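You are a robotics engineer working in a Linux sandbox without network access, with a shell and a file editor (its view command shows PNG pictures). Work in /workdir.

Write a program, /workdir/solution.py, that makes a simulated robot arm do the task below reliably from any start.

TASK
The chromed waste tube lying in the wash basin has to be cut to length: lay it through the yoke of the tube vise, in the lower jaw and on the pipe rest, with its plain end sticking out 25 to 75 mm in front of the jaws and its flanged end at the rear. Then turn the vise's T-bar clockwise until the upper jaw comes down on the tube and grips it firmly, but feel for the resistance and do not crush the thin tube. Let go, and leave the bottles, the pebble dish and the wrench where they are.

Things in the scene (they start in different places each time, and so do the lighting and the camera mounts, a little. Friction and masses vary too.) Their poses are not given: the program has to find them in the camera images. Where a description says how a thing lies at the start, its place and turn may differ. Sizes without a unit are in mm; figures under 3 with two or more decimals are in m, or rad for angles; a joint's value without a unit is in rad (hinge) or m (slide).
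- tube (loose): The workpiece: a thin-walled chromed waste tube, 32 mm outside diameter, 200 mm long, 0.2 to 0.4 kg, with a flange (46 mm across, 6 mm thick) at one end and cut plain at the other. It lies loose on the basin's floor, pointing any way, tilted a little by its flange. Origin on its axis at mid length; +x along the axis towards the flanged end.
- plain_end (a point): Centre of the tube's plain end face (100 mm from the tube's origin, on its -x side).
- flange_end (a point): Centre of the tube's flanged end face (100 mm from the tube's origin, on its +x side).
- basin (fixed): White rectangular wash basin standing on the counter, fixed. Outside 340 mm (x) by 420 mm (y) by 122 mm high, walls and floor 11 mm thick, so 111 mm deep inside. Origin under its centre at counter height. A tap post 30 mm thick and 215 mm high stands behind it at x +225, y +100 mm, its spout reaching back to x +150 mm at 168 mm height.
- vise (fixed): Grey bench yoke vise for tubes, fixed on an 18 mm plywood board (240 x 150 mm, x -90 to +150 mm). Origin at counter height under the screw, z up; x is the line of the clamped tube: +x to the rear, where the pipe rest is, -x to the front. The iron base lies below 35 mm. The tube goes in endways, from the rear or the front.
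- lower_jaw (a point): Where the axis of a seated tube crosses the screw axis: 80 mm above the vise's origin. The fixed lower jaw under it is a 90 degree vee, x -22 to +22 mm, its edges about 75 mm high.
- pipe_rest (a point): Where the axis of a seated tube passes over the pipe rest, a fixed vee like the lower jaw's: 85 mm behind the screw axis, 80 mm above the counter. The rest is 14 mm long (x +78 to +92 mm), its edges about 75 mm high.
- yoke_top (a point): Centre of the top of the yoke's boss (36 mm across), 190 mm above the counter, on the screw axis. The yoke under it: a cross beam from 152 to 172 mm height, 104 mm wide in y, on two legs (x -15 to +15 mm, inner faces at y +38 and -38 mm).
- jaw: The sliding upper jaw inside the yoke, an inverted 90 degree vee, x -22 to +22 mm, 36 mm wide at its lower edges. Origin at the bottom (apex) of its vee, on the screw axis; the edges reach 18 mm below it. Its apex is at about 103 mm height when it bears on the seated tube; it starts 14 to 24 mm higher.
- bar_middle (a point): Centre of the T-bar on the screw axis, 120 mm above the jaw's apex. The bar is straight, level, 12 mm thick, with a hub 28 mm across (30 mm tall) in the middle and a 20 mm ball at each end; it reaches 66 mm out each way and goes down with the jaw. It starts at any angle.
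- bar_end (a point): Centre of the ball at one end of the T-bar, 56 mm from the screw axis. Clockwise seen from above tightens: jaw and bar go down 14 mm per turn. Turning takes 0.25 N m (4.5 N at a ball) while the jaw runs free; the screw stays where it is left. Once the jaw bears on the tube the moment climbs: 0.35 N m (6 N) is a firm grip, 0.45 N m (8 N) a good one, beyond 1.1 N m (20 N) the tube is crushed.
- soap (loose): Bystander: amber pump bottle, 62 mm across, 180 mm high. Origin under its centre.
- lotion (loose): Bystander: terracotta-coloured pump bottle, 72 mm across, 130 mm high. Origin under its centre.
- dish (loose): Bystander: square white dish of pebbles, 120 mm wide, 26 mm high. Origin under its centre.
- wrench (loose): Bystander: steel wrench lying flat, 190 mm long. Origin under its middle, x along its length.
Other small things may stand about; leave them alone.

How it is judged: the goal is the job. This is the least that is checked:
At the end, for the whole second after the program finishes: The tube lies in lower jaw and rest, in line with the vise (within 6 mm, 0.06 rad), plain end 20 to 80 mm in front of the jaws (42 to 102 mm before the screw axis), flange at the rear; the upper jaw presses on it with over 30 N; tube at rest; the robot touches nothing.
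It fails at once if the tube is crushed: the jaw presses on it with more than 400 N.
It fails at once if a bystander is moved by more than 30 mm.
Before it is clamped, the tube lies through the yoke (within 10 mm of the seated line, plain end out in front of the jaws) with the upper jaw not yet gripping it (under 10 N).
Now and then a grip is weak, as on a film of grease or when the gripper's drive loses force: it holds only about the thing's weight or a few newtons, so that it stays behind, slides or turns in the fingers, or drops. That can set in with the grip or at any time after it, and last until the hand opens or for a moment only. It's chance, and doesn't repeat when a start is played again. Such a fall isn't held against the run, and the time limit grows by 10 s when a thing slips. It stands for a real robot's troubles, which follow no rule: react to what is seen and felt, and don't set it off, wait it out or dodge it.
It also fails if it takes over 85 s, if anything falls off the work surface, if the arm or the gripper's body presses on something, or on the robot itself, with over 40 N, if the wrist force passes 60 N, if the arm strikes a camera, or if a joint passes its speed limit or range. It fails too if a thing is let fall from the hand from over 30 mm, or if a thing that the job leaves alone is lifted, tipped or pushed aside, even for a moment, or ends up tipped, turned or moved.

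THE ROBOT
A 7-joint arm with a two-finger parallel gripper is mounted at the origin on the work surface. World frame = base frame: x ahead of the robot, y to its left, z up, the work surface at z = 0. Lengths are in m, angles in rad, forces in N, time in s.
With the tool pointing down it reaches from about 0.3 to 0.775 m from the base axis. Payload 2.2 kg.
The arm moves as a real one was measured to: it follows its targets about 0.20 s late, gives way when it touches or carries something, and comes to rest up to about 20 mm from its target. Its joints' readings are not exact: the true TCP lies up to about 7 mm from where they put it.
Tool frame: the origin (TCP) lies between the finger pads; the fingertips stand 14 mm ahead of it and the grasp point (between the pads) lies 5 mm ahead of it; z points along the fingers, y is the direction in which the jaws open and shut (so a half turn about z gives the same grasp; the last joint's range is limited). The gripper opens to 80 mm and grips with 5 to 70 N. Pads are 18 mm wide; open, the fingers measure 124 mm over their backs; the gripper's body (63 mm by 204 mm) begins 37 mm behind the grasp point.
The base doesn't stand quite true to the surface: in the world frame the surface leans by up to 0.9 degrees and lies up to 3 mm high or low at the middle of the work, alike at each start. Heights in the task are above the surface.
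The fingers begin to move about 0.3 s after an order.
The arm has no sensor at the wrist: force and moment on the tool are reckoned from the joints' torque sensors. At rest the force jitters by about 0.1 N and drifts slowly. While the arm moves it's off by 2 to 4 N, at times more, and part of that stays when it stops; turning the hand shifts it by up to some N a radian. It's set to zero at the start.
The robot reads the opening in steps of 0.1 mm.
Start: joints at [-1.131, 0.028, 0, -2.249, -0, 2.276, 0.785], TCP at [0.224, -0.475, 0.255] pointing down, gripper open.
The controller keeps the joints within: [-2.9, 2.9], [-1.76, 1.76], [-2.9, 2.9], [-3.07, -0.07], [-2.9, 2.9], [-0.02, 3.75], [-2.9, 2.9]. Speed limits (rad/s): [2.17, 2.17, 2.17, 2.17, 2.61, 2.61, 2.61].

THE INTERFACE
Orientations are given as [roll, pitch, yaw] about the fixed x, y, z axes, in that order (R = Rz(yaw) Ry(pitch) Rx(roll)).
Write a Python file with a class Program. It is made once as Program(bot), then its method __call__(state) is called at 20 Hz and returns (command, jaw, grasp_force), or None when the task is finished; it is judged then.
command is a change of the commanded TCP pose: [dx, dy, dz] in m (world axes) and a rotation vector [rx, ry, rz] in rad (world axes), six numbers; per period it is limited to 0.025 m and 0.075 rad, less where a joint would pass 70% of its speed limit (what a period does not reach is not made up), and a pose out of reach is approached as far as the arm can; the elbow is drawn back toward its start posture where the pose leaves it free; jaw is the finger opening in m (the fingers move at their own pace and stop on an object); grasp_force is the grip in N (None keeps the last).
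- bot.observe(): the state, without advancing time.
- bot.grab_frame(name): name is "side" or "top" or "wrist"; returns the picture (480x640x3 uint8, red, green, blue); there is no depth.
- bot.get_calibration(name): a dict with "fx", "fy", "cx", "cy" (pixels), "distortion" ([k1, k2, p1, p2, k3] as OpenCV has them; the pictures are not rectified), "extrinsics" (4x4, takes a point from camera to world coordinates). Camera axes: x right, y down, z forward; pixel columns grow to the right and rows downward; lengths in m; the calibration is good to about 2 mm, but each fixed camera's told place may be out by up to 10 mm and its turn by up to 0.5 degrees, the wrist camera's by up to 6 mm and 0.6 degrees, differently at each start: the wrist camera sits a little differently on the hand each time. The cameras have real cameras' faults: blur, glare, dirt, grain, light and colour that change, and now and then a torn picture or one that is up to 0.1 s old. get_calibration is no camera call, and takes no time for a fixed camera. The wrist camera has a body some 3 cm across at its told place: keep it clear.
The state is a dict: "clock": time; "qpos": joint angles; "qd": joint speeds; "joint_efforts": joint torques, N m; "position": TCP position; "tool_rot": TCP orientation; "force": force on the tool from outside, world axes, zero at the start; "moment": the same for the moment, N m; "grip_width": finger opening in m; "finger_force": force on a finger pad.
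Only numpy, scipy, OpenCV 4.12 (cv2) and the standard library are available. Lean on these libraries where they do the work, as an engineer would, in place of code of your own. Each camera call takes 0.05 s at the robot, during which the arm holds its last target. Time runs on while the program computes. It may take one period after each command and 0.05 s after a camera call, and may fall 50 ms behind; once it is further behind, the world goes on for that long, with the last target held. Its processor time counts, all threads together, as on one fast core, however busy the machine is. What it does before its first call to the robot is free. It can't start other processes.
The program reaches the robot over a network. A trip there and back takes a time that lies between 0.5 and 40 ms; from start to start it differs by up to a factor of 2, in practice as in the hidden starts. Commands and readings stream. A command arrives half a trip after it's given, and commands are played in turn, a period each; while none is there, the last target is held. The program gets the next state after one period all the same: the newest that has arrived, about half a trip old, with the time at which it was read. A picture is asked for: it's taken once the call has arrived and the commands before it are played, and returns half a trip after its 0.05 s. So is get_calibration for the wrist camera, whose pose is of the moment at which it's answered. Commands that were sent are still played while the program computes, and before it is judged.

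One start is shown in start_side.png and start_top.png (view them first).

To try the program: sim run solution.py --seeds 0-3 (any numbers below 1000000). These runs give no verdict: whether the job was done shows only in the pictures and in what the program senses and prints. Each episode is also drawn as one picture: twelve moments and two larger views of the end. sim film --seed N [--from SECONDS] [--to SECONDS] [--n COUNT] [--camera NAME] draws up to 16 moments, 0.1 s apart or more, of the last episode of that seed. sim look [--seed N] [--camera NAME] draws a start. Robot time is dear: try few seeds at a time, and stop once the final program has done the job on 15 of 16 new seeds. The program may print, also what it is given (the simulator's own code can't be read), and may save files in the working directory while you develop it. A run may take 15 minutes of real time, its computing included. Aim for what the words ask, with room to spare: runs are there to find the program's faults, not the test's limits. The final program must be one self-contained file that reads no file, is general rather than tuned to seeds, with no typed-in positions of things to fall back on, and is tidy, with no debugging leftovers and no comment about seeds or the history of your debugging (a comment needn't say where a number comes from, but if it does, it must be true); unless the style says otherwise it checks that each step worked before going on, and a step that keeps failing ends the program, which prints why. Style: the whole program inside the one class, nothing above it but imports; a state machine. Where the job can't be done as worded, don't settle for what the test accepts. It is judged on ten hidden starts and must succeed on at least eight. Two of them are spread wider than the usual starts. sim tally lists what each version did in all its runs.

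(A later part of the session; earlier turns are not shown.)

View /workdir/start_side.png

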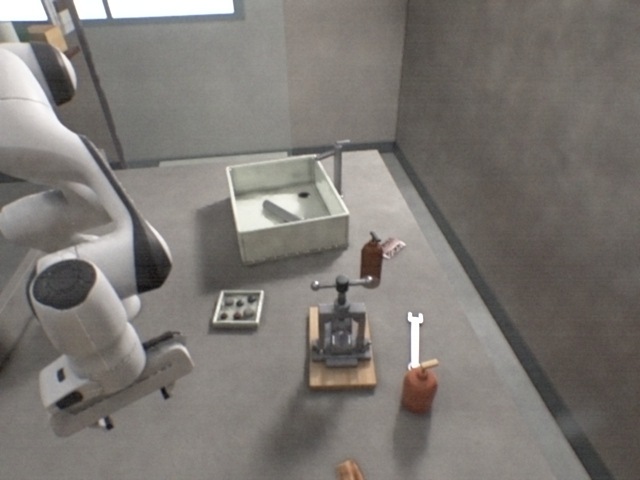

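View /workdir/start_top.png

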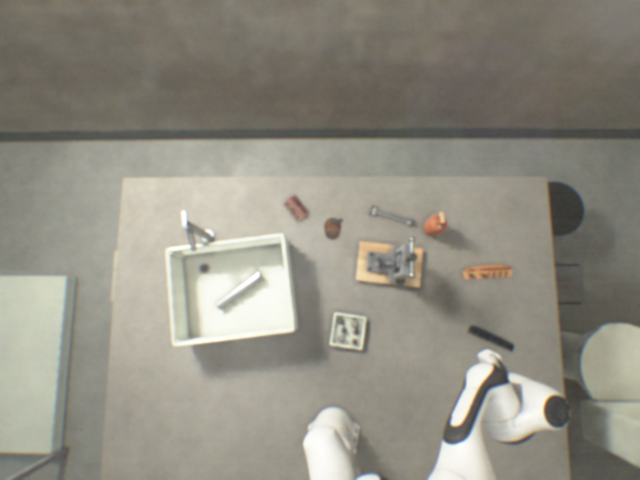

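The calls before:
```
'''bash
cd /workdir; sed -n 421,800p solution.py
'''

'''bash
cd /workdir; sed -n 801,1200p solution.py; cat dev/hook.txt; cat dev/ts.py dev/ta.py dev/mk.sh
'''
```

```text

    def _screw_moment(self):
        """The moment on the screw, from the pad force, which is far steadier than the arm's own reckoning.

        The scale comes from the recent pad force at the known free-running moment, within the levers that can occur.
        """
        free = np.clip(np.percentile(self.pushes, 30), 2.6, 4.0) if self.pushes else 2.6
        return self.FREE_MOMENT * np.median(list(self.pad_forces)[-3:]) / free

    def _yaw(self):
        return self._nearest(self.state["tool_rot"][2], self.goal[3])

    def _turning_range(self):
        return np.arctan2(self.bar[1], self.bar[0]) + np.pi / 4 + np.array([-2.65, 2.65])

    def _stroke_start(self):
        """The farthest wound-back yaw at which the fingers come down a little behind the bar."""
        return self._nearest(self.bar[3] + self.PUSH_ANGLE + 0.35 - np.pi / 2, self._turning_range()[1] - np.pi / 2, np.pi)

    def _bar_pose(self, yaw, above=0.0):
        return np.r_[self.bar[:3] + (0, 0, above + 0.002), yaw, 0]

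    def _bar_turned_to(self, angle):
        turned = max(self.bar[3] - angle, 0)
        self.bar[2:] -= turned * self.THREAD, turned
        self.jaw_gap -= turned * self.THREAD

    def _leave_bar(self):
        self.goal = self._bar_pose(self._yaw() + 0.1)
        yield from self._move(self.goal + (0, 0, 0, 0.45, 0), self.goal + (0, 0, 0.06, 0.55, 0), speed=0.2)

    # ------------------------------------------------------------------ grasps

    def _holding(self):
        return 0.027 < self.state["grip_width"] < 0.036

    def _empty(self):
        return self.state["grip_width"] < 0.025 or max(self.pad_forces) < 0.2

    def _firm(self):
        return np.median(self.pad_forces) > 0.5 * self.GRIP

    def _let_go(self):
        self.jaw = self.OPEN
        yield from self._wait(1.2, stop=lambda: self.state["grip_width"] > 0.06)

    def _nominal_hold(self):
        """The tube as it should sit in the fingers, in the upright hand frame (x to the camera, z up the hand)."""
        hold = np.array([0, 0, -self.GRASP_DEPTH, 0, -self.GRASP_TILT])
        hold[:3] -= self.GRASP_OFFSET * self._axis(hold)
        return hold

    def _hand_for(self, tube, hold):
        """The hand pose that puts a tube held as `hold` at the pose `tube`."""
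        yaw, tilt = self._wrist_yaw(tube, tube[3] - hold[3]), tube[4] - hold[4]
        return np.r_[tube[:3] - self._apply(self._frame(0, 0, 0, yaw, tilt), hold[:3]), yaw, tilt]

    def _entry_height(self):
        return self.SEAT_HEIGHT + self.jaw_gap / 2 - 0.001

    def _carry_pose(self, plain_x, height, pitch, aside=0.0):
        """The hand pose for the held tube on the vise's line; `height` is the plain end's, or that between the jaws."""
        # Most of the vise's apparent roll is the hand's own, which shifts the picture as the hand comes down.
        aside -= 0.06 * self.seat[5]
        plain_end = self._apply(self.seat_frame, (plain_x, aside, height - min(plain_x, 0) * pitch))
        tube = np.r_[plain_end, self.seat[3], self.seat[4] + pitch]
        tube[:3] += 0.1 * self._axis(tube)
        return self._hand_for(tube, self.held)

    def _plan_grasp(self):
        """The leaning grasp if it can be made, else a square one that first moves the tube to where it can."""
        tube, middle = self.tube, np.r_[self.basin[:2], self.BASIN_FLOOR + 0.0195]
        pose = self._hand_for(tube, self._nominal_hold())
        if self._feasible(pose, 0.010):
            laid = tube if self._in_basin(tube) else np.r_[middle, self.seat[3], self.LYING_PITCH]
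            return SimpleNamespace(pose=pose, final=True, lay=self._hand_for(laid, self._nominal_hold()), laid=laid)
        wanted = self._nearest(self.seat[3], tube[3]) - tube[3]
        for turn in np.clip((wanted, wanted - np.sign(wanted) * 2 * np.pi, wanted), -2.0, 2.0):
            laid = np.r_[middle, tube[3] + turn, self.LYING_PITCH]
            laid[:2] -= 0.025 * self._axis(laid)[:2]
            if self._feasible(self._hand_for(laid, self._nominal_hold()), 0.018):
                break
        for margin, along, aside in ((m, a, s) for m in (0.012, 0.004) for a in (0, 0.03, -0.03) for s in (0, 0.016, -0.016)):
            yaw = self._wrist_yaw(tube, tube[3] + turn / 2, np.pi) - turn / 2
            sense = np.cos(yaw - tube[3])
            place = self._apply(self._frame(*tube), (along, aside, self.GRASP_DEPTH))
            pose = np.r_[place, yaw, sense * (tube[4] - self.LYING_PITCH)]
            if self._feasible(pose, margin):
                if self._in_basin(tube) and abs(pose[4]) < 0.05:
                    laid[2] = tube[2]
                place = self._apply(self._frame(*laid), (along, 0, self.GRASP_DEPTH))
                return SimpleNamespace(pose=pose, final=False, lay=np.r_[place, yaw + turn, 0], laid=laid)
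        return None

    def _feasible(self, pose, margin):
        """Whether the hand can come straight down to a pose, clear of things and of the wrist's limits."""
        points = self._apply(self._hand(pose), self._hand_points())
        points = np.concatenate([points + (0, 0, rise) for rise in np.arange(0, 0.2, 0.02)])
        return (self._clearance(points[points[:, 2] < 0.28]) > margin
                and all(self._within_reach(pose + (0, 0, rise, 0, 0)) for rise in (0, 0.19)))

    def _hand_points(self):
        """Points on the open fingers, the gripper's body, the wrist and its camera, in the tool frame."""
        points = [(x, y, z) for x in (-0.009, 0.009) for y in (-0.056, -0.04, 0.04, 0.056) for z in (0.012, -0.012)]
        points += [(x, y, z) for x in (-0.031, 0, 0.031) for y in np.linspace(-0.102, 0.102, 13) for z in (-0.032, -0.065, -0.098)]
        points += [(r * np.cos(a), r * np.sin(a), z) for a in np.arange(0, 6.2, 0.39)
                   for r, z in ((0.045, -0.11), (0.045, -0.14), (0.055, -0.17), (0.055, -0.21))]
        camera = self._grid((1, 1, 1), 1)
        camera = 0.018 * camera / np.maximum(np.linalg.norm(camera, axis=1, keepdims=True), 1)
        return np.concatenate([points, camera + self.mount[:3, 3] + self.mount_shift])

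    def _clearance(self, points):
        """Least distance from the points to basin, tap, vise and bottles."""
        basin = (((-170, -210, 0), (-159, 210, 122)), ((159, -210, 0), (170, 210, 122)),
                 ((-170, -210, 0), (170, -199, 122)), ((-170, 199, 0), (170, 210, 122)),
                 ((205, 80, 0), (245, 120, 225)), ((145, 85, 150), (225, 115, 185)))
        vise = (((-90, -75, 0), (150, 75, 8)), ((-30, -70, 0), (115, 70, 25)), ((78, -20, 0), (92, 20, 70)),
                ((-22, -60, 0), (22, 60, 190)), ((-66, -66, 225), (66, 66, 262)))
        least = self.bottles(points[points[:, 2] < 0.19]).min(initial=1.0)
        for pose, boxes in ((self.basin, basin), (self.seat[:4], vise)):
            local = self._apply(np.linalg.inv(self._frame(*pose)), points)
            for low, high in np.array(boxes) / 1000:
                least = min(least, np.linalg.norm(local - np.clip(local, low, high), axis=1).min())
        return least

    def _within_reach(self, pose):
        """Whether the arm reaches a pose, elbow up, with the wrist away from its limits and from lying straight."""
        target, azimuth = self._hand(pose), np.arctan2(pose[1], pose[0])
        solution = least_squares(lambda q: np.r_[(self._forward(q) - target)[:3].ravel(), q[2]],
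                                 (azimuth, 0.4, 0, -2, 0, 2.3, np.pi / 4 + azimuth - pose[3]), method="lm", max_nfev=120)
        q = solution.x
        return solution.cost < 1e-6 and q[3] < -0.5 and abs(q[4]) < 1.1 and q[5] < 3.0 and abs(q[6]) < 2.65

    @staticmethod
    def _forward(q):
        """The tool frame for given joint angles."""
        tool = np.eye(4)
        for angle, a, d, twist in zip((*q[:6], q[6] - np.pi / 4), (0, 0, 0, 0.0825, -0.0825, 0, 0.088),
                                      (0.333, 0, 0.316, 0, 0.384, 0, 0.2054), (0, -1, 1, 1, -1, 1, 1)):
            c, s, flat = np.cos(angle), np.sin(angle), 1 - abs(twist)
            tool = tool @ np.array([[c, -s, 0, a], [s * flat, c * flat, -twist, -d * twist],
                                    [s * twist, c * twist, flat, d * flat], [0, 0, 0, 1]])
        return tool

    def _in_basin(self, place, margin=0.0):
        local = self._apply(np.linalg.inv(self._frame(*self.basin)), place[:3])
        return bool((np.abs(local[:2]) < np.array([0.159, 0.199]) - margin).all())

    def _in_seat(self, points):
        return self._apply(np.linalg.inv(self.seat_frame), points)

    # ------------------------------------------------------------------ moving the arm

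    def _command(self):
        """The step toward the goal, with a trim that is learnt against the arm's sag and friction."""
        if self.trimming:
            limit = np.repeat((0.03, 0.15), 3)
            self.trim = np.clip(self.trim + 0.14 * np.clip(self._miss(self.goals[0]), -limit / 4, limit / 4), -limit, limit)
        self.goals.append(self._hand(self.goal))
        step = self._difference(self._moved(self.goals[-1], self.trim), self.sent)
        step /= max(1.0, np.linalg.norm(step[:3]) / 0.024, np.linalg.norm(step[3:]) / 0.073)
        self.sent = self._moved(self.sent, step)
        return step

    def _miss(self, frame):
        """From the tool as it is read to a frame, measured at the point of the tool that matters."""
        miss = self._difference(frame, self.tool)
        miss[:3] += (frame[:3, :3] - self.tool[:3, :3]) @ self.work_point
        return miss

    def _move(self, *poses, speed=0.38, exact=False, stop=None):
        """Go through the poses with rounded corners; False if `stop` cut the move short."""
        knots = np.array([self.goal, *poses])
        legs = np.diff(knots, axis=0)
        swing = np.diff(np.arctan2(knots[:, 1], knots[:, 0]))
        lean = np.abs(knots[1:, 4] + knots[:-1, 4]) / 2
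        turn = np.maximum(np.abs(legs[:, 3]), np.abs(legs[:, 3] - swing) * (0.95 + lean))
        times = np.maximum(np.linalg.norm(legs[:, :3], axis=1) / speed, np.hypot(turn / 1.42, legs[:, 4] / 0.8))
        times = np.r_[0, np.cumsum(times + 1e-6)] / self.PERIOD
        blend = 7 if speed > 0.1 else 3
        ticks = np.arange(1 - blend // 2, np.ceil(times[-1]) + blend // 2 + 1)
        path = np.column_stack([np.interp(ticks, times, column) for column in knots.T])
        self.trimming = exact
        for self.goal in uniform_filter1d(path, blend, axis=0, mode="nearest"):
            yield
            if stop and stop():
                self.trimming = False
                return False
        self.goal = knots[-1]
        return True

    def _back_off(self, shift, speed=0.2):
        """Give up pressing and move away from where the hand is."""
        self.trim[:2] = 0
        self.goal = np.r_[self.tool[:3, 3], self.goal[3:]]
        yield from self._move(self.goal + np.r_[shift, 0, 0], speed=speed)

    def _wait(self, seconds, stop=None):
        for _ in range(round(seconds / self.PERIOD)):
            yield
            if stop and stop():
                break

    def _settle(self, tolerance, seconds):
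        """Trim until the hand reads within `tolerance` of its goal."""
        self.trimming = True
        yield from self._wait(seconds, stop=lambda: np.linalg.norm(self._miss(self._hand(self.goal))[:3]) < tolerance)
        self.trimming = False

    def _look(self):
        """A wrist picture, once the arm has come to rest."""
        self.trimming = False
        yield from self._wait(0.4)
        yield from self._wait(0.5, stop=lambda: np.abs(self._difference(self.tools[0], self.tool) * (1, 1, 1, 0.3, 0.3, 0.3)).max() < 0.0003)
        return self._shoot("wrist")

    def _force(self):
        return np.mean(list(self.forces)[-3:], axis=0)

    def _pushed(self, limit, direction=None):
        """A test for the force on the hand having changed by `limit` from what it is now."""
        zero = np.mean(self.forces, axis=0)
        if direction is None:
            return lambda: np.linalg.norm(self._force() - zero) > limit
        return lambda: (self._force() - zero) @ direction > limit

    def _aim(self, point, distance, yaw, tilt):
        """The hand pose from which the wrist camera has a point in the middle of its picture."""
        ahead = self._apply(self._hand((0, 0, 0, yaw, tilt)) @ self.mount, (0, 0, distance))
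        return np.r_[np.asarray(point) - ahead, yaw, tilt]

    def _wrist_yaw(self, place, yaw, period=2 * np.pi):
        """The equivalent of `yaw` that keeps the last joint nearest the middle of its range."""
        return self._nearest(yaw, np.arctan2(place[1], place[0]) + np.pi / 4, period)

    # ------------------------------------------------------------------ finding things

    def _find_bottles(self, view, low, high, cell):
        """A function that gives points' level distance from the reddish things on the counter."""
        flat = cv2.GaussianBlur(self._flatten(view, 0.09, low, high, cell), (0, 0), 1.5)
        redness = (flat[..., 0] - 1.5 * flat[..., 1] + 0.5 * flat[..., 2]) / (flat.sum(-1) + 30)
        clear = (redness < np.median(redness) + 0.04).astype(np.uint8)
        distance = cv2.distanceTransform(clear, cv2.DIST_L2, 3) * cell
        return lambda points: self._sample(distance, (points[None, :, :2] - low) / cell, cv2.BORDER_REPLICATE)

    def _find_boards(self, view, low, high, cell):
        """Candidates (score, x, y, yaw) for the vise's board: a wood-coloured rectangle that is grey in the middle."""
        wood = cv2.GaussianBlur(self._woodiness(self._flatten(view, 0.018, low, high, cell)), (0, 0), 0.8)
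        counter, boards = np.median(wood), []
        for score, x, y, yaw in self._find_rectangles(wood, low, cell, (0.24, 0.15), np.radians(4), count=3):
            points = self._apply(self._frame(x, y, 0, yaw), self._grid((0.11, 0.065, 0), 0.01))
            values = self._sample(wood, (points[None, :, :2] - low) / cell)[0] - counter
            grey, wooden = np.median(values[np.hypot(points[:, 0] - x, points[:, 1] - y) < 0.04]), np.percentile(values, 80)
            if wooden > 0 and grey < 0.5 * wooden:
                boards.append((score, x, y, yaw))
        return boards

    def _measure_mount(self, view):
        """How far the wrist camera sits from its told place, in the tool frame, from the fingertips it sees."""
        view, edges = self._on_hand(view, self.mount), self._finger_edges(self.state["grip_width"])
        shifts = self._grid((0.009, 0.009, 0.009), 0.001) @ self.mount[:3, :3].T
        start = -self._best_shift(view, edges[::2], shifts)
        return self._fit(view, lambda shift, eye: edges - shift, start, [0.005] * 3, (6, 4, 3))

    def _measure_vise(self, view):
        """From above: the vise (x, y, z, yaw, pitch, roll), its bar (x, y, z, angle) and the fit's score."""
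        low, cell, body = self.board[:2] - 0.18, 0.003, self._vise_edges()
        wood = self._woodiness(self._flatten(view, 0.018, low, low + 0.36, cell))
        _, x, y, yaw = self._find_rectangles(wood, low, cell, (0.24, 0.15), np.radians(2))[0]
        spread = 0.01, 0.01, 0.008, 0.05, 0.008, 0.008
        fits = [self._fit(view, lambda pose, eye: self._apply(self._frame(*pose), body),
                          (x - 0.03 * np.cos(turn), y - 0.03 * np.sin(turn), 0, turn, 0, 0), spread, (10, 6, 4))
                for turn in (yaw, yaw - np.pi)]
        vise = max(fits, key=lambda fit: fit[1])[0]
        shifts = self._grid((0.004, 0.004, 0.012), (0.0007, 0.0007, 0.002))
        vise[:3] += self._best_shift(view, self._apply(self._frame(*vise), body), shifts)

        def bar_edges(frame, height, angle, eye):
            return self._bar_edges(self._apply(frame, (0, 0, height)), angle, eye)

        def all_edges(p, eye):
            frame = self._frame(*p[:6])
            return np.concatenate([self._apply(frame, body), bar_edges(frame, *p[6:], eye)])

        frame = self._frame(*vise)
        bars = [(height, angle) for height in np.arange(0.223, 0.251, 0.003) for angle in np.arange(0, np.pi, 0.06)]
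        scores = self._support(view, np.array([bar_edges(frame, *bar, view.pose[:3, 3]) for bar in bars]))
        fit, score = self._fit(view, all_edges, np.r_[vise, bars[scores.argmax()]], (*spread, 0.01, 0.1), (8, 5, 3, 2))
        return fit[:6], np.r_[self._apply(self._frame(*fit[:6]), (0, 0, fit[6])), fit[7]], score

    def _measure_jaws(self, view):
        """From behind: the vise's pose, how far the upper jaw has to come down, and the fit's score."""
        fixed, upper = self._jaw_edges()
        spread = 0.01, 0.01, 0.01, 0.05, 0.015, 0.015
        start = np.r_[self.vise[:4], 0, 0]
        shifts = self._grid((0.02, 0.02, 0.015), (0.0012, 0.0012, 0.005)) @ view.pose[:3, :3].T
        start[:3] += self._best_shift(view, self._apply(self._frame(*start), fixed[::2]), shifts)
        sight = view.pose[:3, 2]
        fits = [self._fit(view, lambda pose, eye: self._apply(self._frame(*pose), fixed),
                          start + np.r_[depth * sight, 0, 0, 0], spread, (8, 5, 3)) for depth in (-0.005, 0, 0.005)]
        seat = max(fits, key=lambda fit: fit[1])[0]

        def all_edges(p, eye):
            return self._apply(self._frame(*p[:6]), np.concatenate([fixed, upper + (0, 0, self.JAW_SHUT + p[6])]))

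        gap = max(np.arange(0.010, 0.028, 0.0005), key=lambda gap: self._support(view, all_edges(np.r_[seat, gap], None)))
        fit, score = self._fit(view, all_edges, np.r_[seat, gap], (*spread, 0.003), (3, 2))
        return fit[:6], fit[6], score

    def _measure_basin(self, view):
        """Sharpen the basin's pose with its rim and the edge of its floor."""
        corners = np.array([(1, 1, 1), (-1, 1, 1), (-1, -1, 1), (1, -1, 1), (1, 1, 1)])
        edges = np.concatenate([self._line(corners[i] * size, corners[i + 1] * size, 12) for i in range(4)
                                for size in ((0.17, 0.21, 0.122), (0.159, 0.199, 0.122), (0.159, 0.199, 0.011))])
        starts = [self.basin + (0, 0, 0, turn) for turn in (-0.025, 0, 0.025)]
        for start in starts:
            start[:3] += self._best_shift(view, self._apply(self._frame(*start), edges), self._grid((0.018, 0.018, 0), 0.002))
        start = max(starts, key=lambda pose: self._support(view, self._apply(self._frame(*pose), edges)))
        fit, score = self._fit(view, lambda pose, eye: self._apply(self._frame(*pose), edges), start,
                               (0.005, 0.005, 0.004, 0.02), (5, 3))
        if score > 0.3:
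            self.basin = fit

    def _search_tube(self, view, spot, level):
        """The tube somewhere about a spot, and its score."""
        low, cell, height = spot - 0.24, 0.003, self.BASIN_FLOOR + 0.0195
        flat = self._flatten(view, height, low, low + 0.48, cell)
        found = self._find_rectangles(flat, low, cell, (0.2, 0.033), np.radians(3), count=3 if level else 6, filled=True)
        guesses = [np.array([x, y, height, yaw, self.LYING_PITCH]) for _, x, y, yaw in found]
        if not level:
            # Let fall behind the vise, it comes to lean in the pipe rest with its flange on the counter.
            for x, pitch in ((0.13, 0.42), (0.145, 0.38), (0.16, 0.34), (0.175, 0.31)):
                place = self._apply(self.seat_frame, (x, 0, 0.022 + 0.1 * np.sin(pitch)))
                guesses.append(np.r_[place, self.seat[3], pitch])
        return self._match_tube(view, guesses, 0.02, 0.027, level)

    def _match_tube(self, view, guesses, along, across, level):
        """The best tube pose near any of the guesses, either way round; unless `level`, one end may lie high."""
        eye = view.pose[:3, 3]
        step = np.linalg.norm(guesses[0][:3] - eye) / 200
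        if not level:
            # The board's grain would pass for the streaks on the chrome.
            wood = self._woodiness(view.image)
            view.field[cv2.erode((wood > np.median(wood) + 20).astype(np.uint8), np.ones((5, 5))) > 0] = 0

        def best(tubes, extent, count):
            ranked = []
            for tube in tubes:
                shifts = self._apply(self._frame(0, 0, 0, tube[3]), self._grid(extent, step))
                scores = self._tube_score(view, tube, shifts[:, None, None])
                ranked.append((scores.max(), tube + np.r_[shifts[scores.argmax()], 0, 0]))
            return [tube for _, tube in sorted(ranked, key=lambda entry: -entry[0])[:count]]

        def raised(tube, heights):
            ends = tube[:3] + np.outer((-0.1, 0.1), self._axis(tube))
            ends = eye + (ends - eye) * ((heights - eye[2]) / (ends[:, 2] - eye[2]))[:, None]
            x, y, z = ends[1] - ends[0]
            return np.r_[ends.mean(0), np.arctan2(y, x), -np.arctan2(z, np.hypot(x, y))]

        guesses = [tube + (0, 0, 0, turn, 0) for tube in guesses for turn in (-0.07, -0.035, 0, 0.035, 0.07)]
        turned = [np.r_[tube[:3], tube[3] - np.pi, 2 * self.LYING_PITCH - tube[4]] for tube in guesses]
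        tubes = best(guesses, (along, across, 0), 2) + best(turned, (along, across, 0), 2)
        if not level:
            heights = [(plain, 0.025) for plain in (0.018, 0.04, 0.06, 0.08, 0.1, 0.12)]
            heights += [(0.02, flange) for flange in (0.045, 0.07, 0.095)] + [(0.04, 0.045), (0.09, 0.045)]
            tubes += best([raised(tube, np.array(ends)) for tube in tubes for ends in heights], (0.018, 0.012, 0), 3)
        tubes = [best([tube + (0, 0, rise, turn, 0) for turn in (-0.03, -0.015, 0, 0.015, 0.03) for rise in (-0.005, 0, 0.005)],
                      (0.005, 0.004, 0), 1)[0] for tube in tubes]
        spread = (0.01, 0.01, 0.005, 0.1, 0.012) if level else (0.01, 0.01, 0.012, 0.1, 0.1)
        tubes = [self._fit(view, self._tube_edges, tube, spread, (4, 3, 2))[0] for tube in tubes]
        return max(((tube, self._tube_score(view, tube)) for tube in tubes), key=lambda fit: fit[1])

    def _tube_score(self, view, tube, shifts=0):
        """Support for flanks, ends and lengthwise shading; a shadow has the flanks but not the rest."""
        eye = view.pose[:3, 3]
        edges = self._tube_edges(tube, eye)
        streaks = np.concatenate([line for radius in (0.003, 0.008, 0.012) for line in
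                                  self._flanks(tube[:3], self._axis(tube), radius, -0.09, 0.08, eye, 3)])
        parts = (0.3, edges[:48:2]), (0.15, edges[48:58]), (0.15, edges[58:66]), (0.25, edges[66:]), (0.15, streaks)
        return sum(weight * self._support(view, part + shifts) for weight, part in parts)
```

```text

    def _measure_held(self, view):
        """The tube in the upright hand frame, from the flange right under the camera, and the fit's score."""
        def model(tube, eye):
            return self._flange_edges(tube, eye, 0.05)

        camera = self._hand(np.zeros(5)) @ self.mount
        camera[:3, 3] += self.mount_shift * (1, -1, -1)
        view, nominal = self._on_hand(view, camera), self._nominal_hold()
        frame, eye = self._frame(0, 0, 0, 0, nominal[4]), camera[:3, 3]
        shifts = self._apply(frame, self._grid((0.018, 0.0015, 0.014), 0.0007))
        shift = self._best_shift(view, model(nominal, eye)[:60:2], shifts)
        flange, nudges, starts = nominal[:3] + shift + 0.1 * self._axis(nominal), self._grid((0.002, 0.0005, 0.002), 0.0005), []
        for turn in np.arange(-0.18, 0.07, 0.03):
            start = nominal + (0, 0, 0, 0, turn)
            start[:3] = flange - 0.1 * self._axis(start)
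            start[:3] += self._best_shift(view, model(start, eye), nudges)
            starts.append(start)
        starts.sort(key=lambda start: -self._support(view, model(start, eye)))
        fits = [self._fit(view, model, start, (0.005, 0.003, 0.005, 0.02, 0.05), (10, 6, 3)) for start in starts[:3]]
        return max(fits, key=lambda fit: fit[1])

    def _measure_lie(self, view):
        """How the released tube lies in the vise, seen from behind."""
        def model(tube, eye):
            return self._flange_edges(tube, eye, 0.08)

        # A tube whose middle is behind the pipe rest tips over it until its plain end meets the upper jaw.
        eye = view.pose[:3, 3]
        tubes = [np.r_[self._apply(self.seat_frame, (x, 0, self.SEAT_HEIGHT - (x - 0.09) * pitch)),
                       self.seat[3], self.seat[4] + pitch]
                 for pitch in np.arange(0, 0.33, 0.04) for x in np.arange(0.085 if pitch else 0, 0.125, 0.0015)]
        shifts = self._grid((0, 0.003, 0.0015), 0.0015) @ self.seat_frame[:3, :3].T
        scores = self._support(view, np.array([model(tube, eye)[::2] for tube in tubes])[:, None] + shifts[:, None, None])
        which, shift = np.unravel_index(scores.argmax(), scores.shape)
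        tube, score = self._fit(view, model, tubes[which] + np.r_[shifts[shift], 0, 0],
                                (0.004, 0.003, 0.002, 0.02, 0.02), (4, 3, 2))
        plain, flange = self._in_seat(tube[:3] + np.outer((-0.1, 0.1), self._axis(tube)))
        over_rest = plain + (flange - plain) * (0.085 - plain[0]) / (flange[0] - plain[0])
        stick_out = -self.JAW_END - plain[0]
        entered = score > 0.35 and plain[0] < self.JAW_END and np.hypot(over_rest[1], over_rest[2] - self.SEAT_HEIGHT) < 0.006
        seated = entered and 0.030 < stick_out < 0.070 and np.abs(flange - plain)[1:].max() < 0.05 * 0.2
        return SimpleNamespace(entered=entered, seated=seated, stick_out=stick_out, flange=flange)

    # ------------------------------------------------------------------ edge models
    # A model is an array [..., n, 2, 3] of short straight pieces of edge; lines are given in mm.

    def _mirrored(self, lines, aside=0.0):
        edges = np.concatenate([self._line(*line) for line in lines]) / 1000 + (0, aside, 0)
        return np.concatenate([edges, edges * (1, -1, 1)])

    def _finger_edges(self, width):
        """Edges of the dark fingertips as they show in the wrist camera, in the tool frame."""
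        return self._mirrored((((9, 1, 9.5), (9, 8.5, 9.5), 10), ((9, 9.1, 8.5), (9, 9.1, -3.5), 8),
                               ((8, 0, 9.5), (4, 0, 9.5), 3), ((7, 8.3, -4.8), (-4, 7.3, -6.7), 5)), width / 2)

    def _vise_edges(self):
        """Edges of board, base and yoke that show from above, in the vise frame."""
        return self._mirrored((((150, 0, 18), (150, 72, 18), 8), ((146, 75, 18), (40, 75, 18), 14),
                               ((115, 0, 30), (115, 33, 30), 5), ((112, 36, 30), (45, 36, 30), 9),
                               ((28, 42, 35), (28, 66, 35), 3), ((15, 51.5, 171), (-15, 51.5, 171), 5),
                               ((-15, 24, 171), (-15, 50, 171), 5), ((15, 0, 155), (15, 36, 155), 5)))

    def _jaw_edges(self):
        """Edges that show from behind: the fixed ones in the vise frame, the upper jaw's about its apex."""
        fixed = self._mirrored((((150, 0, 0), (150, 72, 0), 6), ((150, 0, 18), (150, 72, 18), 6),
                                ((146, 75, 18), (40, 75, 18), 14), ((115, 0, 18), (115, 33, 18), 4),
                                ((112, 36, 30), (45, 36, 30), 9), ((-15, 38, 85), (-15, 38, 125), 6),
                                ((15, 52, 85), (15, 52, 140), 6), ((-22, 1, 58.4), (-22, 17, 74.4), 8),
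                                ((78, 3, 60.4), (78, 17, 74.4), 4), ((92, 2, 59.4), (92, 17, 74.4), 4)))
        upper = self._mirrored((((22, 1, -1), (22, 17, -17), 8), ((22, 11.5, -0.2), (22, 22, -10.7), 6),
                                ((22, 19, -17), (22, 22.5, -13.5), 2), ((22, 12, 1.2), (22, 20, 1.2), 4)))
        return fixed, upper

    def _bar_edges(self, centre, angle, eye):
        """Outline of the T-bar with its hub and balls."""
        axis, up = np.array([np.cos(angle), np.sin(angle), 0]), np.array([0.0, 0, 1])
        edges = [self._rim(centre + 0.015 * up, up, 0.014, eye, 8)]
        for way in (axis, -axis):
            ball = centre + self.BALL_LEVER * way
            outward, side, _ = self._facing(ball, (ball - eye) / np.linalg.norm(ball - eye), ball + way)
            edges += [*self._flanks(centre, way, 0.006, 0.02, 0.045, eye, 5), self._arc(ball, outward, side, 0.010, 2.2, 12)]
        return np.concatenate(edges)

    def _tube_edges(self, tube, eye):
        """Outline of the whole tube: 48 pieces of flank, 10 of the plain end, 8 of the flanged end, then the flange's ears."""
        centre, axis = tube[:3], self._axis(tube)
        face = self._rim(centre + 0.100 * axis, axis, 0.023, eye, 14)
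        back = self._rim(centre + 0.094 * axis, -axis, 0.023, eye, 14)
        return np.concatenate([*self._flanks(centre, axis, 0.016, -0.097, 0.088, eye, 24),
                               self._rim(centre - 0.100 * axis, -axis, 0.016, eye, 10),
                               face[3:-3], face[:3], face[-3:], back[:3], back[-3:],
                               *self._flanks(centre, axis, 0.023, 0.094, 0.100, eye, 2)])

    def _flange_edges(self, tube, eye, flank_end):
        """The tube seen from behind: 60 pieces of bore and flange face, the flange's back, and the flanks."""
        centre, axis = tube[:3], self._axis(tube)
        toward, side, _ = self._facing(centre, axis, eye)
        return np.concatenate([self._arc(centre + 0.0997 * axis, toward, side, 0.0135, np.pi, 30),
                               self._arc(centre + 0.0995 * axis, -toward, side, 0.0228, 2.0, 30),
                               self._arc(centre + 0.0945 * axis, toward, side, 0.0228, 0.8, 10),
                               *self._flanks(centre, axis, 0.016, -0.005, flank_end, eye, 14)])

    @staticmethod
    def _line(a, b, count):
        points = np.asarray(a) + np.arange(count + 1)[:, None] / count * np.subtract(b, a)
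        return np.stack([points[:-1], points[1:]], 1)

    @staticmethod
    def _arc(centre, middle, side, radius, half_angle, count):
        angles = (np.arange(count + 1)[:, None] * 2 / count - 1) * half_angle
        points = centre + radius * (np.cos(angles) * middle + np.sin(angles) * side)
        return np.stack([points[:-1], points[1:]], 1)

    @staticmethod
    def _facing(centre, axis, eye):
        """Unit vectors across an axis, toward the eye and sideways, and the eye's distance from the axis."""
        toward = eye - centre - ((eye - centre) @ axis) * axis
        distance = np.linalg.norm(toward)
        toward = toward / distance
        return toward, axis[[1, 2, 0]] * toward[[2, 0, 1]] - axis[[2, 0, 1]] * toward[[1, 2, 0]], distance

    def _flanks(self, centre, axis, radius, start, end, eye, count):
        """The two straight outlines of a cylinder."""
        toward, side, distance = self._facing(centre, axis, eye)
        cos = min(radius / distance, 0.99)
        line = self._line(centre + start * axis, centre + end * axis, count) + radius * cos * toward
        return [line + sign * radius * np.sqrt(1 - cos * cos) * side for sign in (-1, 1)]

    def _rim(self, centre, outward, radius, eye, count):
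        """The half of a cylinder's end circle that is part of its outline."""
        toward, side, _ = self._facing(centre, outward, eye)
        return self._arc(centre, -toward if (eye - centre) @ outward > 0 else toward, side, radius, 1.3, count)

    # ------------------------------------------------------------------ matching models to pictures

    def _trace(self, view, edges):
        """Pixel, unit normal and visibility of each piece of edge."""
        ends = self._project(view, edges)
        a, b = ends[..., 0, :], ends[..., 1, :]
        pixel, along = (a + b) / 2, b - a
        normal = along[..., ::-1] * (1, -1) / (np.hypot(along[..., :1], along[..., 1:]) + 1e-9)
        return pixel, normal, self._sample(view.visible, pixel) > 0.5

    def _support(self, view, edges):
        """How well the picture's edges agree with the visible part of a model, up to 1."""
        pixel, normal, seen = self._trace(view, edges)
        field, nx, ny = self._sample(view.field, pixel), normal[..., 0], normal[..., 1]
        agree = field[..., 0] * (nx * nx - ny * ny) + field[..., 1] * 2 * nx * ny
        return (agree * seen).sum(-1) / np.maximum(seen.sum(-1), 0.6 * seen.shape[-1])

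    def _best_shift(self, view, edges, shifts):
        return shifts[self._support(view, edges + shifts[:, None, None]).argmax()]

    def _nearest_edges(self, view, edges, reach):
        """Where the picture has an edge within `reach` pixels across each piece, and how sure that is."""
        pixel, normal, seen = self._trace(view, edges)
        steps = np.arange(-reach - 2, reach + 3)
        line = pixel[:, None] + steps[:, None] * normal[:, None]
        along = 1.5 * normal[:, None, ::-1] * (1, -1)
        profile = sum(self._sample(view.image, line + k * along, cv2.BORDER_REPLICATE) for k in (-1, 0, 1))
        slope = np.linalg.norm(profile[:, 2:] - profile[:, :-2], axis=-1) / 6
        left, middle, right = slope[:, :-2], slope[:, 1:-1], slope[:, 2:]
        peaks = np.sqrt(middle) * (middle >= left) * (middle > right) * np.exp(-(steps[2:-2] / reach) ** 2)
        best = np.arange(len(pixel)), peaks.argmax(1)
        a, b, c, found = left[best], middle[best], right[best], seen * (peaks[best] > 0)
        offset = steps[2:-2][best[1]] + found * 0.5 * (a - c) / np.minimum(a - 2 * b + c, -1e-6)
        return pixel + offset[:, None] * normal, normal, found * b * b / (b * b + 6)

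    def _fit(self, view, model, start, spread, reaches):
        """Robust fit of model(x, eye) to the picture's edges, x within about `spread` of `start`; also its score."""
        start, spread, eye = np.array(start, float), np.array(spread), view.pose[:3, 3]
        scaled = np.zeros(len(start))
        for reach in reaches:
            pixel, normal, weight = self._nearest_edges(view, model(start + scaled * spread, eye), reach)

            def misses(u):
                miss = ((self._project(view, model(start + u * spread, eye)).mean(1) - pixel) * normal).sum(1)
                return np.r_[0.4 * weight * miss / (1 + (miss / (0.3 * reach)) ** 2) ** 0.35, u]

            scaled = least_squares(misses, scaled, method="lm", xtol=1e-2, ftol=1e-2, max_nfev=40).x
        fit = start + scaled * spread
        return fit, float(self._support(view, model(fit, eye)))

    def _find_rectangles(self, flat, low, cell, size, step, count=1, filled=False):
        """The best few distinct (score, x, y, yaw) of a rectangle in a flattened picture.

        A `filled` rectangle also has lengthwise streaks inside it.
        """
        half = int(np.hypot(*size) / 2 / cell) + 2
        field = cv2.copyMakeBorder(self._edge_field(flat), half, half, half, half, cv2.BORDER_CONSTANT)
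        corners = np.array([(1, 1), (-1, 1), (-1, -1), (1, -1), (1, 1)]) * size / 2 / cell
        found = []
        for yaw in np.arange(0, np.pi, step):
            template = np.zeros((2 * half + 1, 2 * half + 1, 2), np.float32)
            points = np.round((corners @ self._frame(0, 0, 0, yaw)[:2, :2].T + half) * 16).astype(np.int32)
            lengthwise = -np.array([np.cos(2 * yaw), np.sin(2 * yaw)])
            if filled:
                cv2.fillConvexPoly(template, points, tuple(0.2 * lengthwise), shift=4)
            for i, sign in enumerate((1, -1, 1, -1)):
                cv2.line(template, points[i], points[i + 1], tuple(sign * lengthwise), shift=4)
            scores = cv2.matchTemplate(field, template, cv2.TM_CCORR) / np.linalg.norm(template, axis=2).sum()
            for _ in range(count):
                _, score, _, place = cv2.minMaxLoc(scores)
                found.append((score, *(np.array(place) * cell + low), yaw))
                cv2.circle(scores, place, half, -1.0, -1)
        distinct = []
        for entry in sorted(found, reverse=True):
            if len(distinct) < count and all(np.hypot(entry[1] - x, entry[2] - y) > 0.04 for _, x, y, _ in distinct):
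                distinct.append(entry)
        return distinct

    # ------------------------------------------------------------------ pictures

    def _shoot(self, name):
        """A picture with its camera; the median of three removes tears and some of the grain."""
        a, b, c = (self.bot.grab_frame(name) for _ in range(3))
        picture = np.maximum(np.minimum(a, b), np.minimum(np.maximum(a, b), c))
        return self._view(picture, self.bot.get_calibration(name), name == "wrist")

    def _view(self, picture, calibration, on_wrist):
        fx, fy, cx, cy = (calibration[key] for key in ("fx", "fy", "cx", "cy"))
        matrix = np.array([[fx, 0, cx], [0, fy, cy], [0, 0, 1]])
        image = cv2.undistort(picture, matrix, np.asarray(calibration["distortion"], float))
        image = cv2.GaussianBlur(image.astype(np.float32), (0, 0), 0.9)
        view = SimpleNamespace(image=image, field=self._edge_field(image), matrix=matrix)
        view = self._on_hand(view, np.array(calibration["extrinsics"], float))
        if on_wrist:
            view.pose[:3, 3] += view.pose[:3, :3] @ self.mount[:3, :3].T @ self.mount_shift
            in_tool = self._on_hand(view, self.mount)
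            for side in (-1, 1):
                finger = np.array([(x, side * (self.state["grip_width"] / 2 + y), z) for x in (-0.011, 0.011)
                                   for y, z in ((-0.001, 0.011), (0.017, 0.011), (-0.001, -0.03), (0.03, -0.03))])
                outline = self._project(in_tool, finger - self.mount_shift).astype(np.int32)
                cv2.fillConvexPoly(view.visible, cv2.convexHull(outline), 0)
        return view

    @staticmethod
    def _on_hand(view, pose):
        """The same picture with its camera at another pose and nothing but its border masked."""
        visible = np.zeros(view.image.shape[:2], np.float32)
        visible[5:-5, 5:-5] = 1
        return SimpleNamespace(**{**vars(view), "pose": pose, "visible": visible})

    def _flatten(self, view, height, low, high, cell):
        """The picture as seen straight from above, for things at the given height."""
        x, y = np.meshgrid(np.arange(low[0], high[0], cell), np.arange(low[1], high[1], cell))
        pixels = self._project(view, np.dstack([x, y, np.full_like(x, height)]))
        return self._sample(view.image, pixels, cv2.BORDER_REPLICATE)

    @staticmethod
    def _woodiness(image):
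        return 400 * (image[..., 0] - image[..., 2]) / (image.sum(-1) + 30)

    @staticmethod
    def _edge_field(image):
        """Per pixel the gradient's doubled angle as a vector: length near 1 on an edge, near 0 off it."""
        gx, gy = (cv2.Sobel(image, -1, i, 1 - i).reshape(*image.shape[:2], -1) for i in (1, 0))
        xx, yy, xy = (np.einsum("ijk,ijk->ij", p, q) for p, q in ((gx, gx), (gy, gy), (gx, gy)))
        scale = xx + yy + 12 * np.median((xx + yy)[::4, ::4]) + 100
        return np.dstack([(xx - yy) / scale, 2 * xy / scale])

    @staticmethod
    def _project(view, points):
        rays = (points.reshape(-1, 3) - view.pose[:3, 3]) @ (view.pose[:3, :3] @ view.matrix.T)
        return (rays[:, :2] / np.maximum(rays[:, 2:], 1e-3)).reshape(*points.shape[:-1], 2)

    @staticmethod
    def _sample(image, pixels, border=cv2.BORDER_CONSTANT):
        grid = pixels.reshape(-1, pixels.shape[-2], 2).astype(np.float32)
        values = cv2.remap(image, grid, None, cv2.INTER_LINEAR, borderMode=border)
        return values.reshape(pixels.shape[:-1] + image.shape[2:])

    # ------------------------------------------------------------------ geometry

    @staticmethod
    def _frame(x, y, z, yaw, pitch=0.0, roll=0.0):
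        frame = np.eye(4)
        frame[:3, :3] = Rotation.from_euler("xyz", (roll, pitch, yaw)).as_matrix()
        frame[:3, 3] = x, y, z
        return frame

    def _hand(self, pose):
        return self._frame(*pose, np.pi)

    @staticmethod
    def _apply(frame, points):
        return np.asarray(points) @ frame[:3, :3].T + frame[:3, 3]

    @staticmethod
    def _axis(tube):
        return np.array([np.cos(tube[3]) * np.cos(tube[4]), np.sin(tube[3]) * np.cos(tube[4]), -np.sin(tube[4])])

    @staticmethod
    def _difference(a, b):
        """Shift and rotation vector, in world axes, that take frame b to frame a."""
        return np.r_[a[:3, 3] - b[:3, 3], Rotation.from_matrix(a[:3, :3] @ b[:3, :3].T).as_rotvec()]

    @staticmethod
    def _moved(frame, step):
        moved = frame.copy()
        moved[:3, 3] += step[:3]
        moved[:3, :3] = Rotation.from_rotvec(step[3:]).as_matrix() @ frame[:3, :3]
        return moved

    @staticmethod
    def _nearest(angle, to, period=2 * np.pi):
        return to + (angle - to + period / 2) % period - period / 2

    @staticmethod
    def _grid(extents, step):
        """Points a step apart that fill a box of the given half sizes about the origin."""
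        axes = [np.arange(-count, count + 1) for count in np.round(np.divide(extents, step))]
        return np.stack(np.meshgrid(*axes), -1).reshape(-1, 3) * step


import pickle, time
_P = Program
class Program(_P):
    TAG = 's'
    def __init__(s, bot):
        _P.__init__(s, bot); s.L = []; s.S = []; np.set_printoptions(precision=4, suppress=True, linewidth=170); s.last = None; s.line = []
    def _view(s, picture, cal, w):
        s.S.append(dict(name=s.routine.__name__, im=picture, c=cal, st=s.state, shift=s.mount_shift.copy(), **{k: np.array(getattr(s, k)) for k in ('held', 'seat', 'basin', 'tube', 'board') if hasattr(s, k)}))
        return _P._view(s, picture, cal, w)
    def _measure_held(s, v):
        r = _P._measure_held(s, v); print('  held', np.round((r[0] - s._nominal_hold()) * 1e3, 1), round(r[1], 2)); return r
    def _measure_lie(s, v):
        r = _P._measure_lie(s, v); print('  lie', round(s.lastscore, 2), bool(r.entered), bool(r.seated), round(r.stick_out * 1e3, 1), r.flange * 1e3); return r
    def _match_tube(s, *a):
        r = _P._match_tube(s, *a); print('  tube', r[0], round(float(r[1]), 2)); return r
    def _measure_vise(s, v):
        r = _P._measure_vise(s, v); print('  vise', r[0][:4], r[1], round(r[2], 2)); return r
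    def _leave_bar(s):
        print('  bar: left %.2f rad, moment %.2f ff %.1f' % (s.jaw_gap / s.THREAD, s.moment, np.median(s.pad_forces))); return _P._leave_bar(s)
    def _fit(s, *a):
        r = _P._fit(s, *a); s.lastscore = r[1]; return r
    def fault(s, st, r): return r
    def __call__(s, st):
        try: r = _P.__call__(s, st)
        except Exception:
            import traceback; print(traceback.format_exc()); r = None
        if s.routine.__name__ != s.last: s.last = s.routine.__name__; s.t0 = st['clock']; s.line.append(f'{s.last[1:]}@{st["clock"]:.1f}')
        if r is not None: r = s.fault(st, r)
        s.L.append(dict(st, goal=s.goal.copy(), trim=s.trim.copy(), stage=s.last, jaw=s.jaw, m=getattr(s, 'moment', 0), left=getattr(s, 'jaw_gap', 0) / s.THREAD, wp=s.work_point.copy()))
        if r is None or (st['clock'] > 84 and not hasattr(s, 'saved')):
            s.saved = 1
            I = [l for l in s.L if l['stage'] == '_insert']
            if I: F = np.array([np.mean([m['force'] for m in I[i:i + 3]], 0) for i in range(len(I) - 2)]); print('  insert dF %.1f' % np.linalg.norm(F - np.median(F, 0), axis=1).max())
            ff = [l['finger_force'] for l in s.L if l['stage'] == '_stroke']
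            if ff and s.pushes: print('  peak ff %.1f free %.1f' % (max(ff[-30:]), np.percentile(s.pushes, 30)))
            print(' '.join(s.line)); name = f'/workdir/data/{s.TAG}_{time.time():.3f}.pkl'; print(name)
            pickle.dump(dict(log=s.L, shots=s.S, vise=getattr(s, 'seat', None), bar=getattr(s, 'bar', None), mount=s.mount, gap=getattr(s, 'jaw_gap', None)), open(name, 'wb'))
        return r
import sys; sys.path.insert(0,'..')
from u import *; from solution import Program
def get(n): 
    d=pickle.load(open(glob.glob(f'../data/*{n}*')[0],'rb')); P=Program(None); P.mount=d['mount']; return d,P
def V(P,S): P.state=S['st']; P.mount_shift=S['shift']; return P._view(S['im'],S['c'],S['name']!='_locate')
from ts import *; import time
for f in sorted(glob.glob('../data/s_*')):
    d,P=get(f[-11:]); o=f[-11:-4]
    low,high=np.array([.2,-.75]),np.array([.9,.75])
    for S in d['shots']:
        t=time.process_time()
        if S['name']=='_locate': o+=' '+str([np.round(b,2).tolist() for b in P._find_boards(V(P,S),low,high,.005)[:2]])
        if S['name']=='_find_vise' and 'board' in S: P.board=S['board']; vv=S
        if S['name']=='_measure_seat':
            vv['shift']=S['shift']; P.vise=P._measure_vise(V(P,vv))[0]; t=time.process_time(); se,g,sc=P._measure_jaws(V(P,S)); o+=' | gap %.1f sc %.2f d %s %.2fs'%(g*1e3,sc,np.round((se-d['vise'])*1e3,1) if d['vise'] is not None else '',time.process_time()-t)
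        if S['name'] in('_lift','_insert'):
            h,sc=P._measure_held(V(P,S)); o+=' | %.0f %.2f'%((h[4]+.42)*1e3,sc)
    print(o)
S=load('p1')['shots'][0]; r=[]
for f in [f'../looks/top_{s}.png' for s in range(12,52)]+[f'../pics/look_{i}.png' for i in range(10,22)]:
    b=P._find_boards(P._view(cv2.imread(f)[...,::-1].copy(),S['c'],False),low,high,.005); r.append([round(float(x[0]),2) for x in b[:2]]+[round(b[0][1],2)])
print(np.array([x[0] for x in r]),np.array([x[1] if len(x)>2 else 0 for x in r]),np.array([x[-1] for x in r]))
# mk.sh name 'condition' : open the fingers for a moment when the condition first holds
cat /workdir/solution.py /workdir/dev/hook.txt > /workdir/dev/$1.py
cat >> /workdir/dev/$1.py <<X
    def fault(s, st, r):
        t = st['clock']; p = np.array(st['position'])
        if not hasattr(s, 'ft') and ($2): s.ft = t; print('  INJECT', round(t, 1), p)
        return (r[0], 0.04, r[2]) if hasattr(s, 'ft') and t < s.ft + 0.3 else r
X
```

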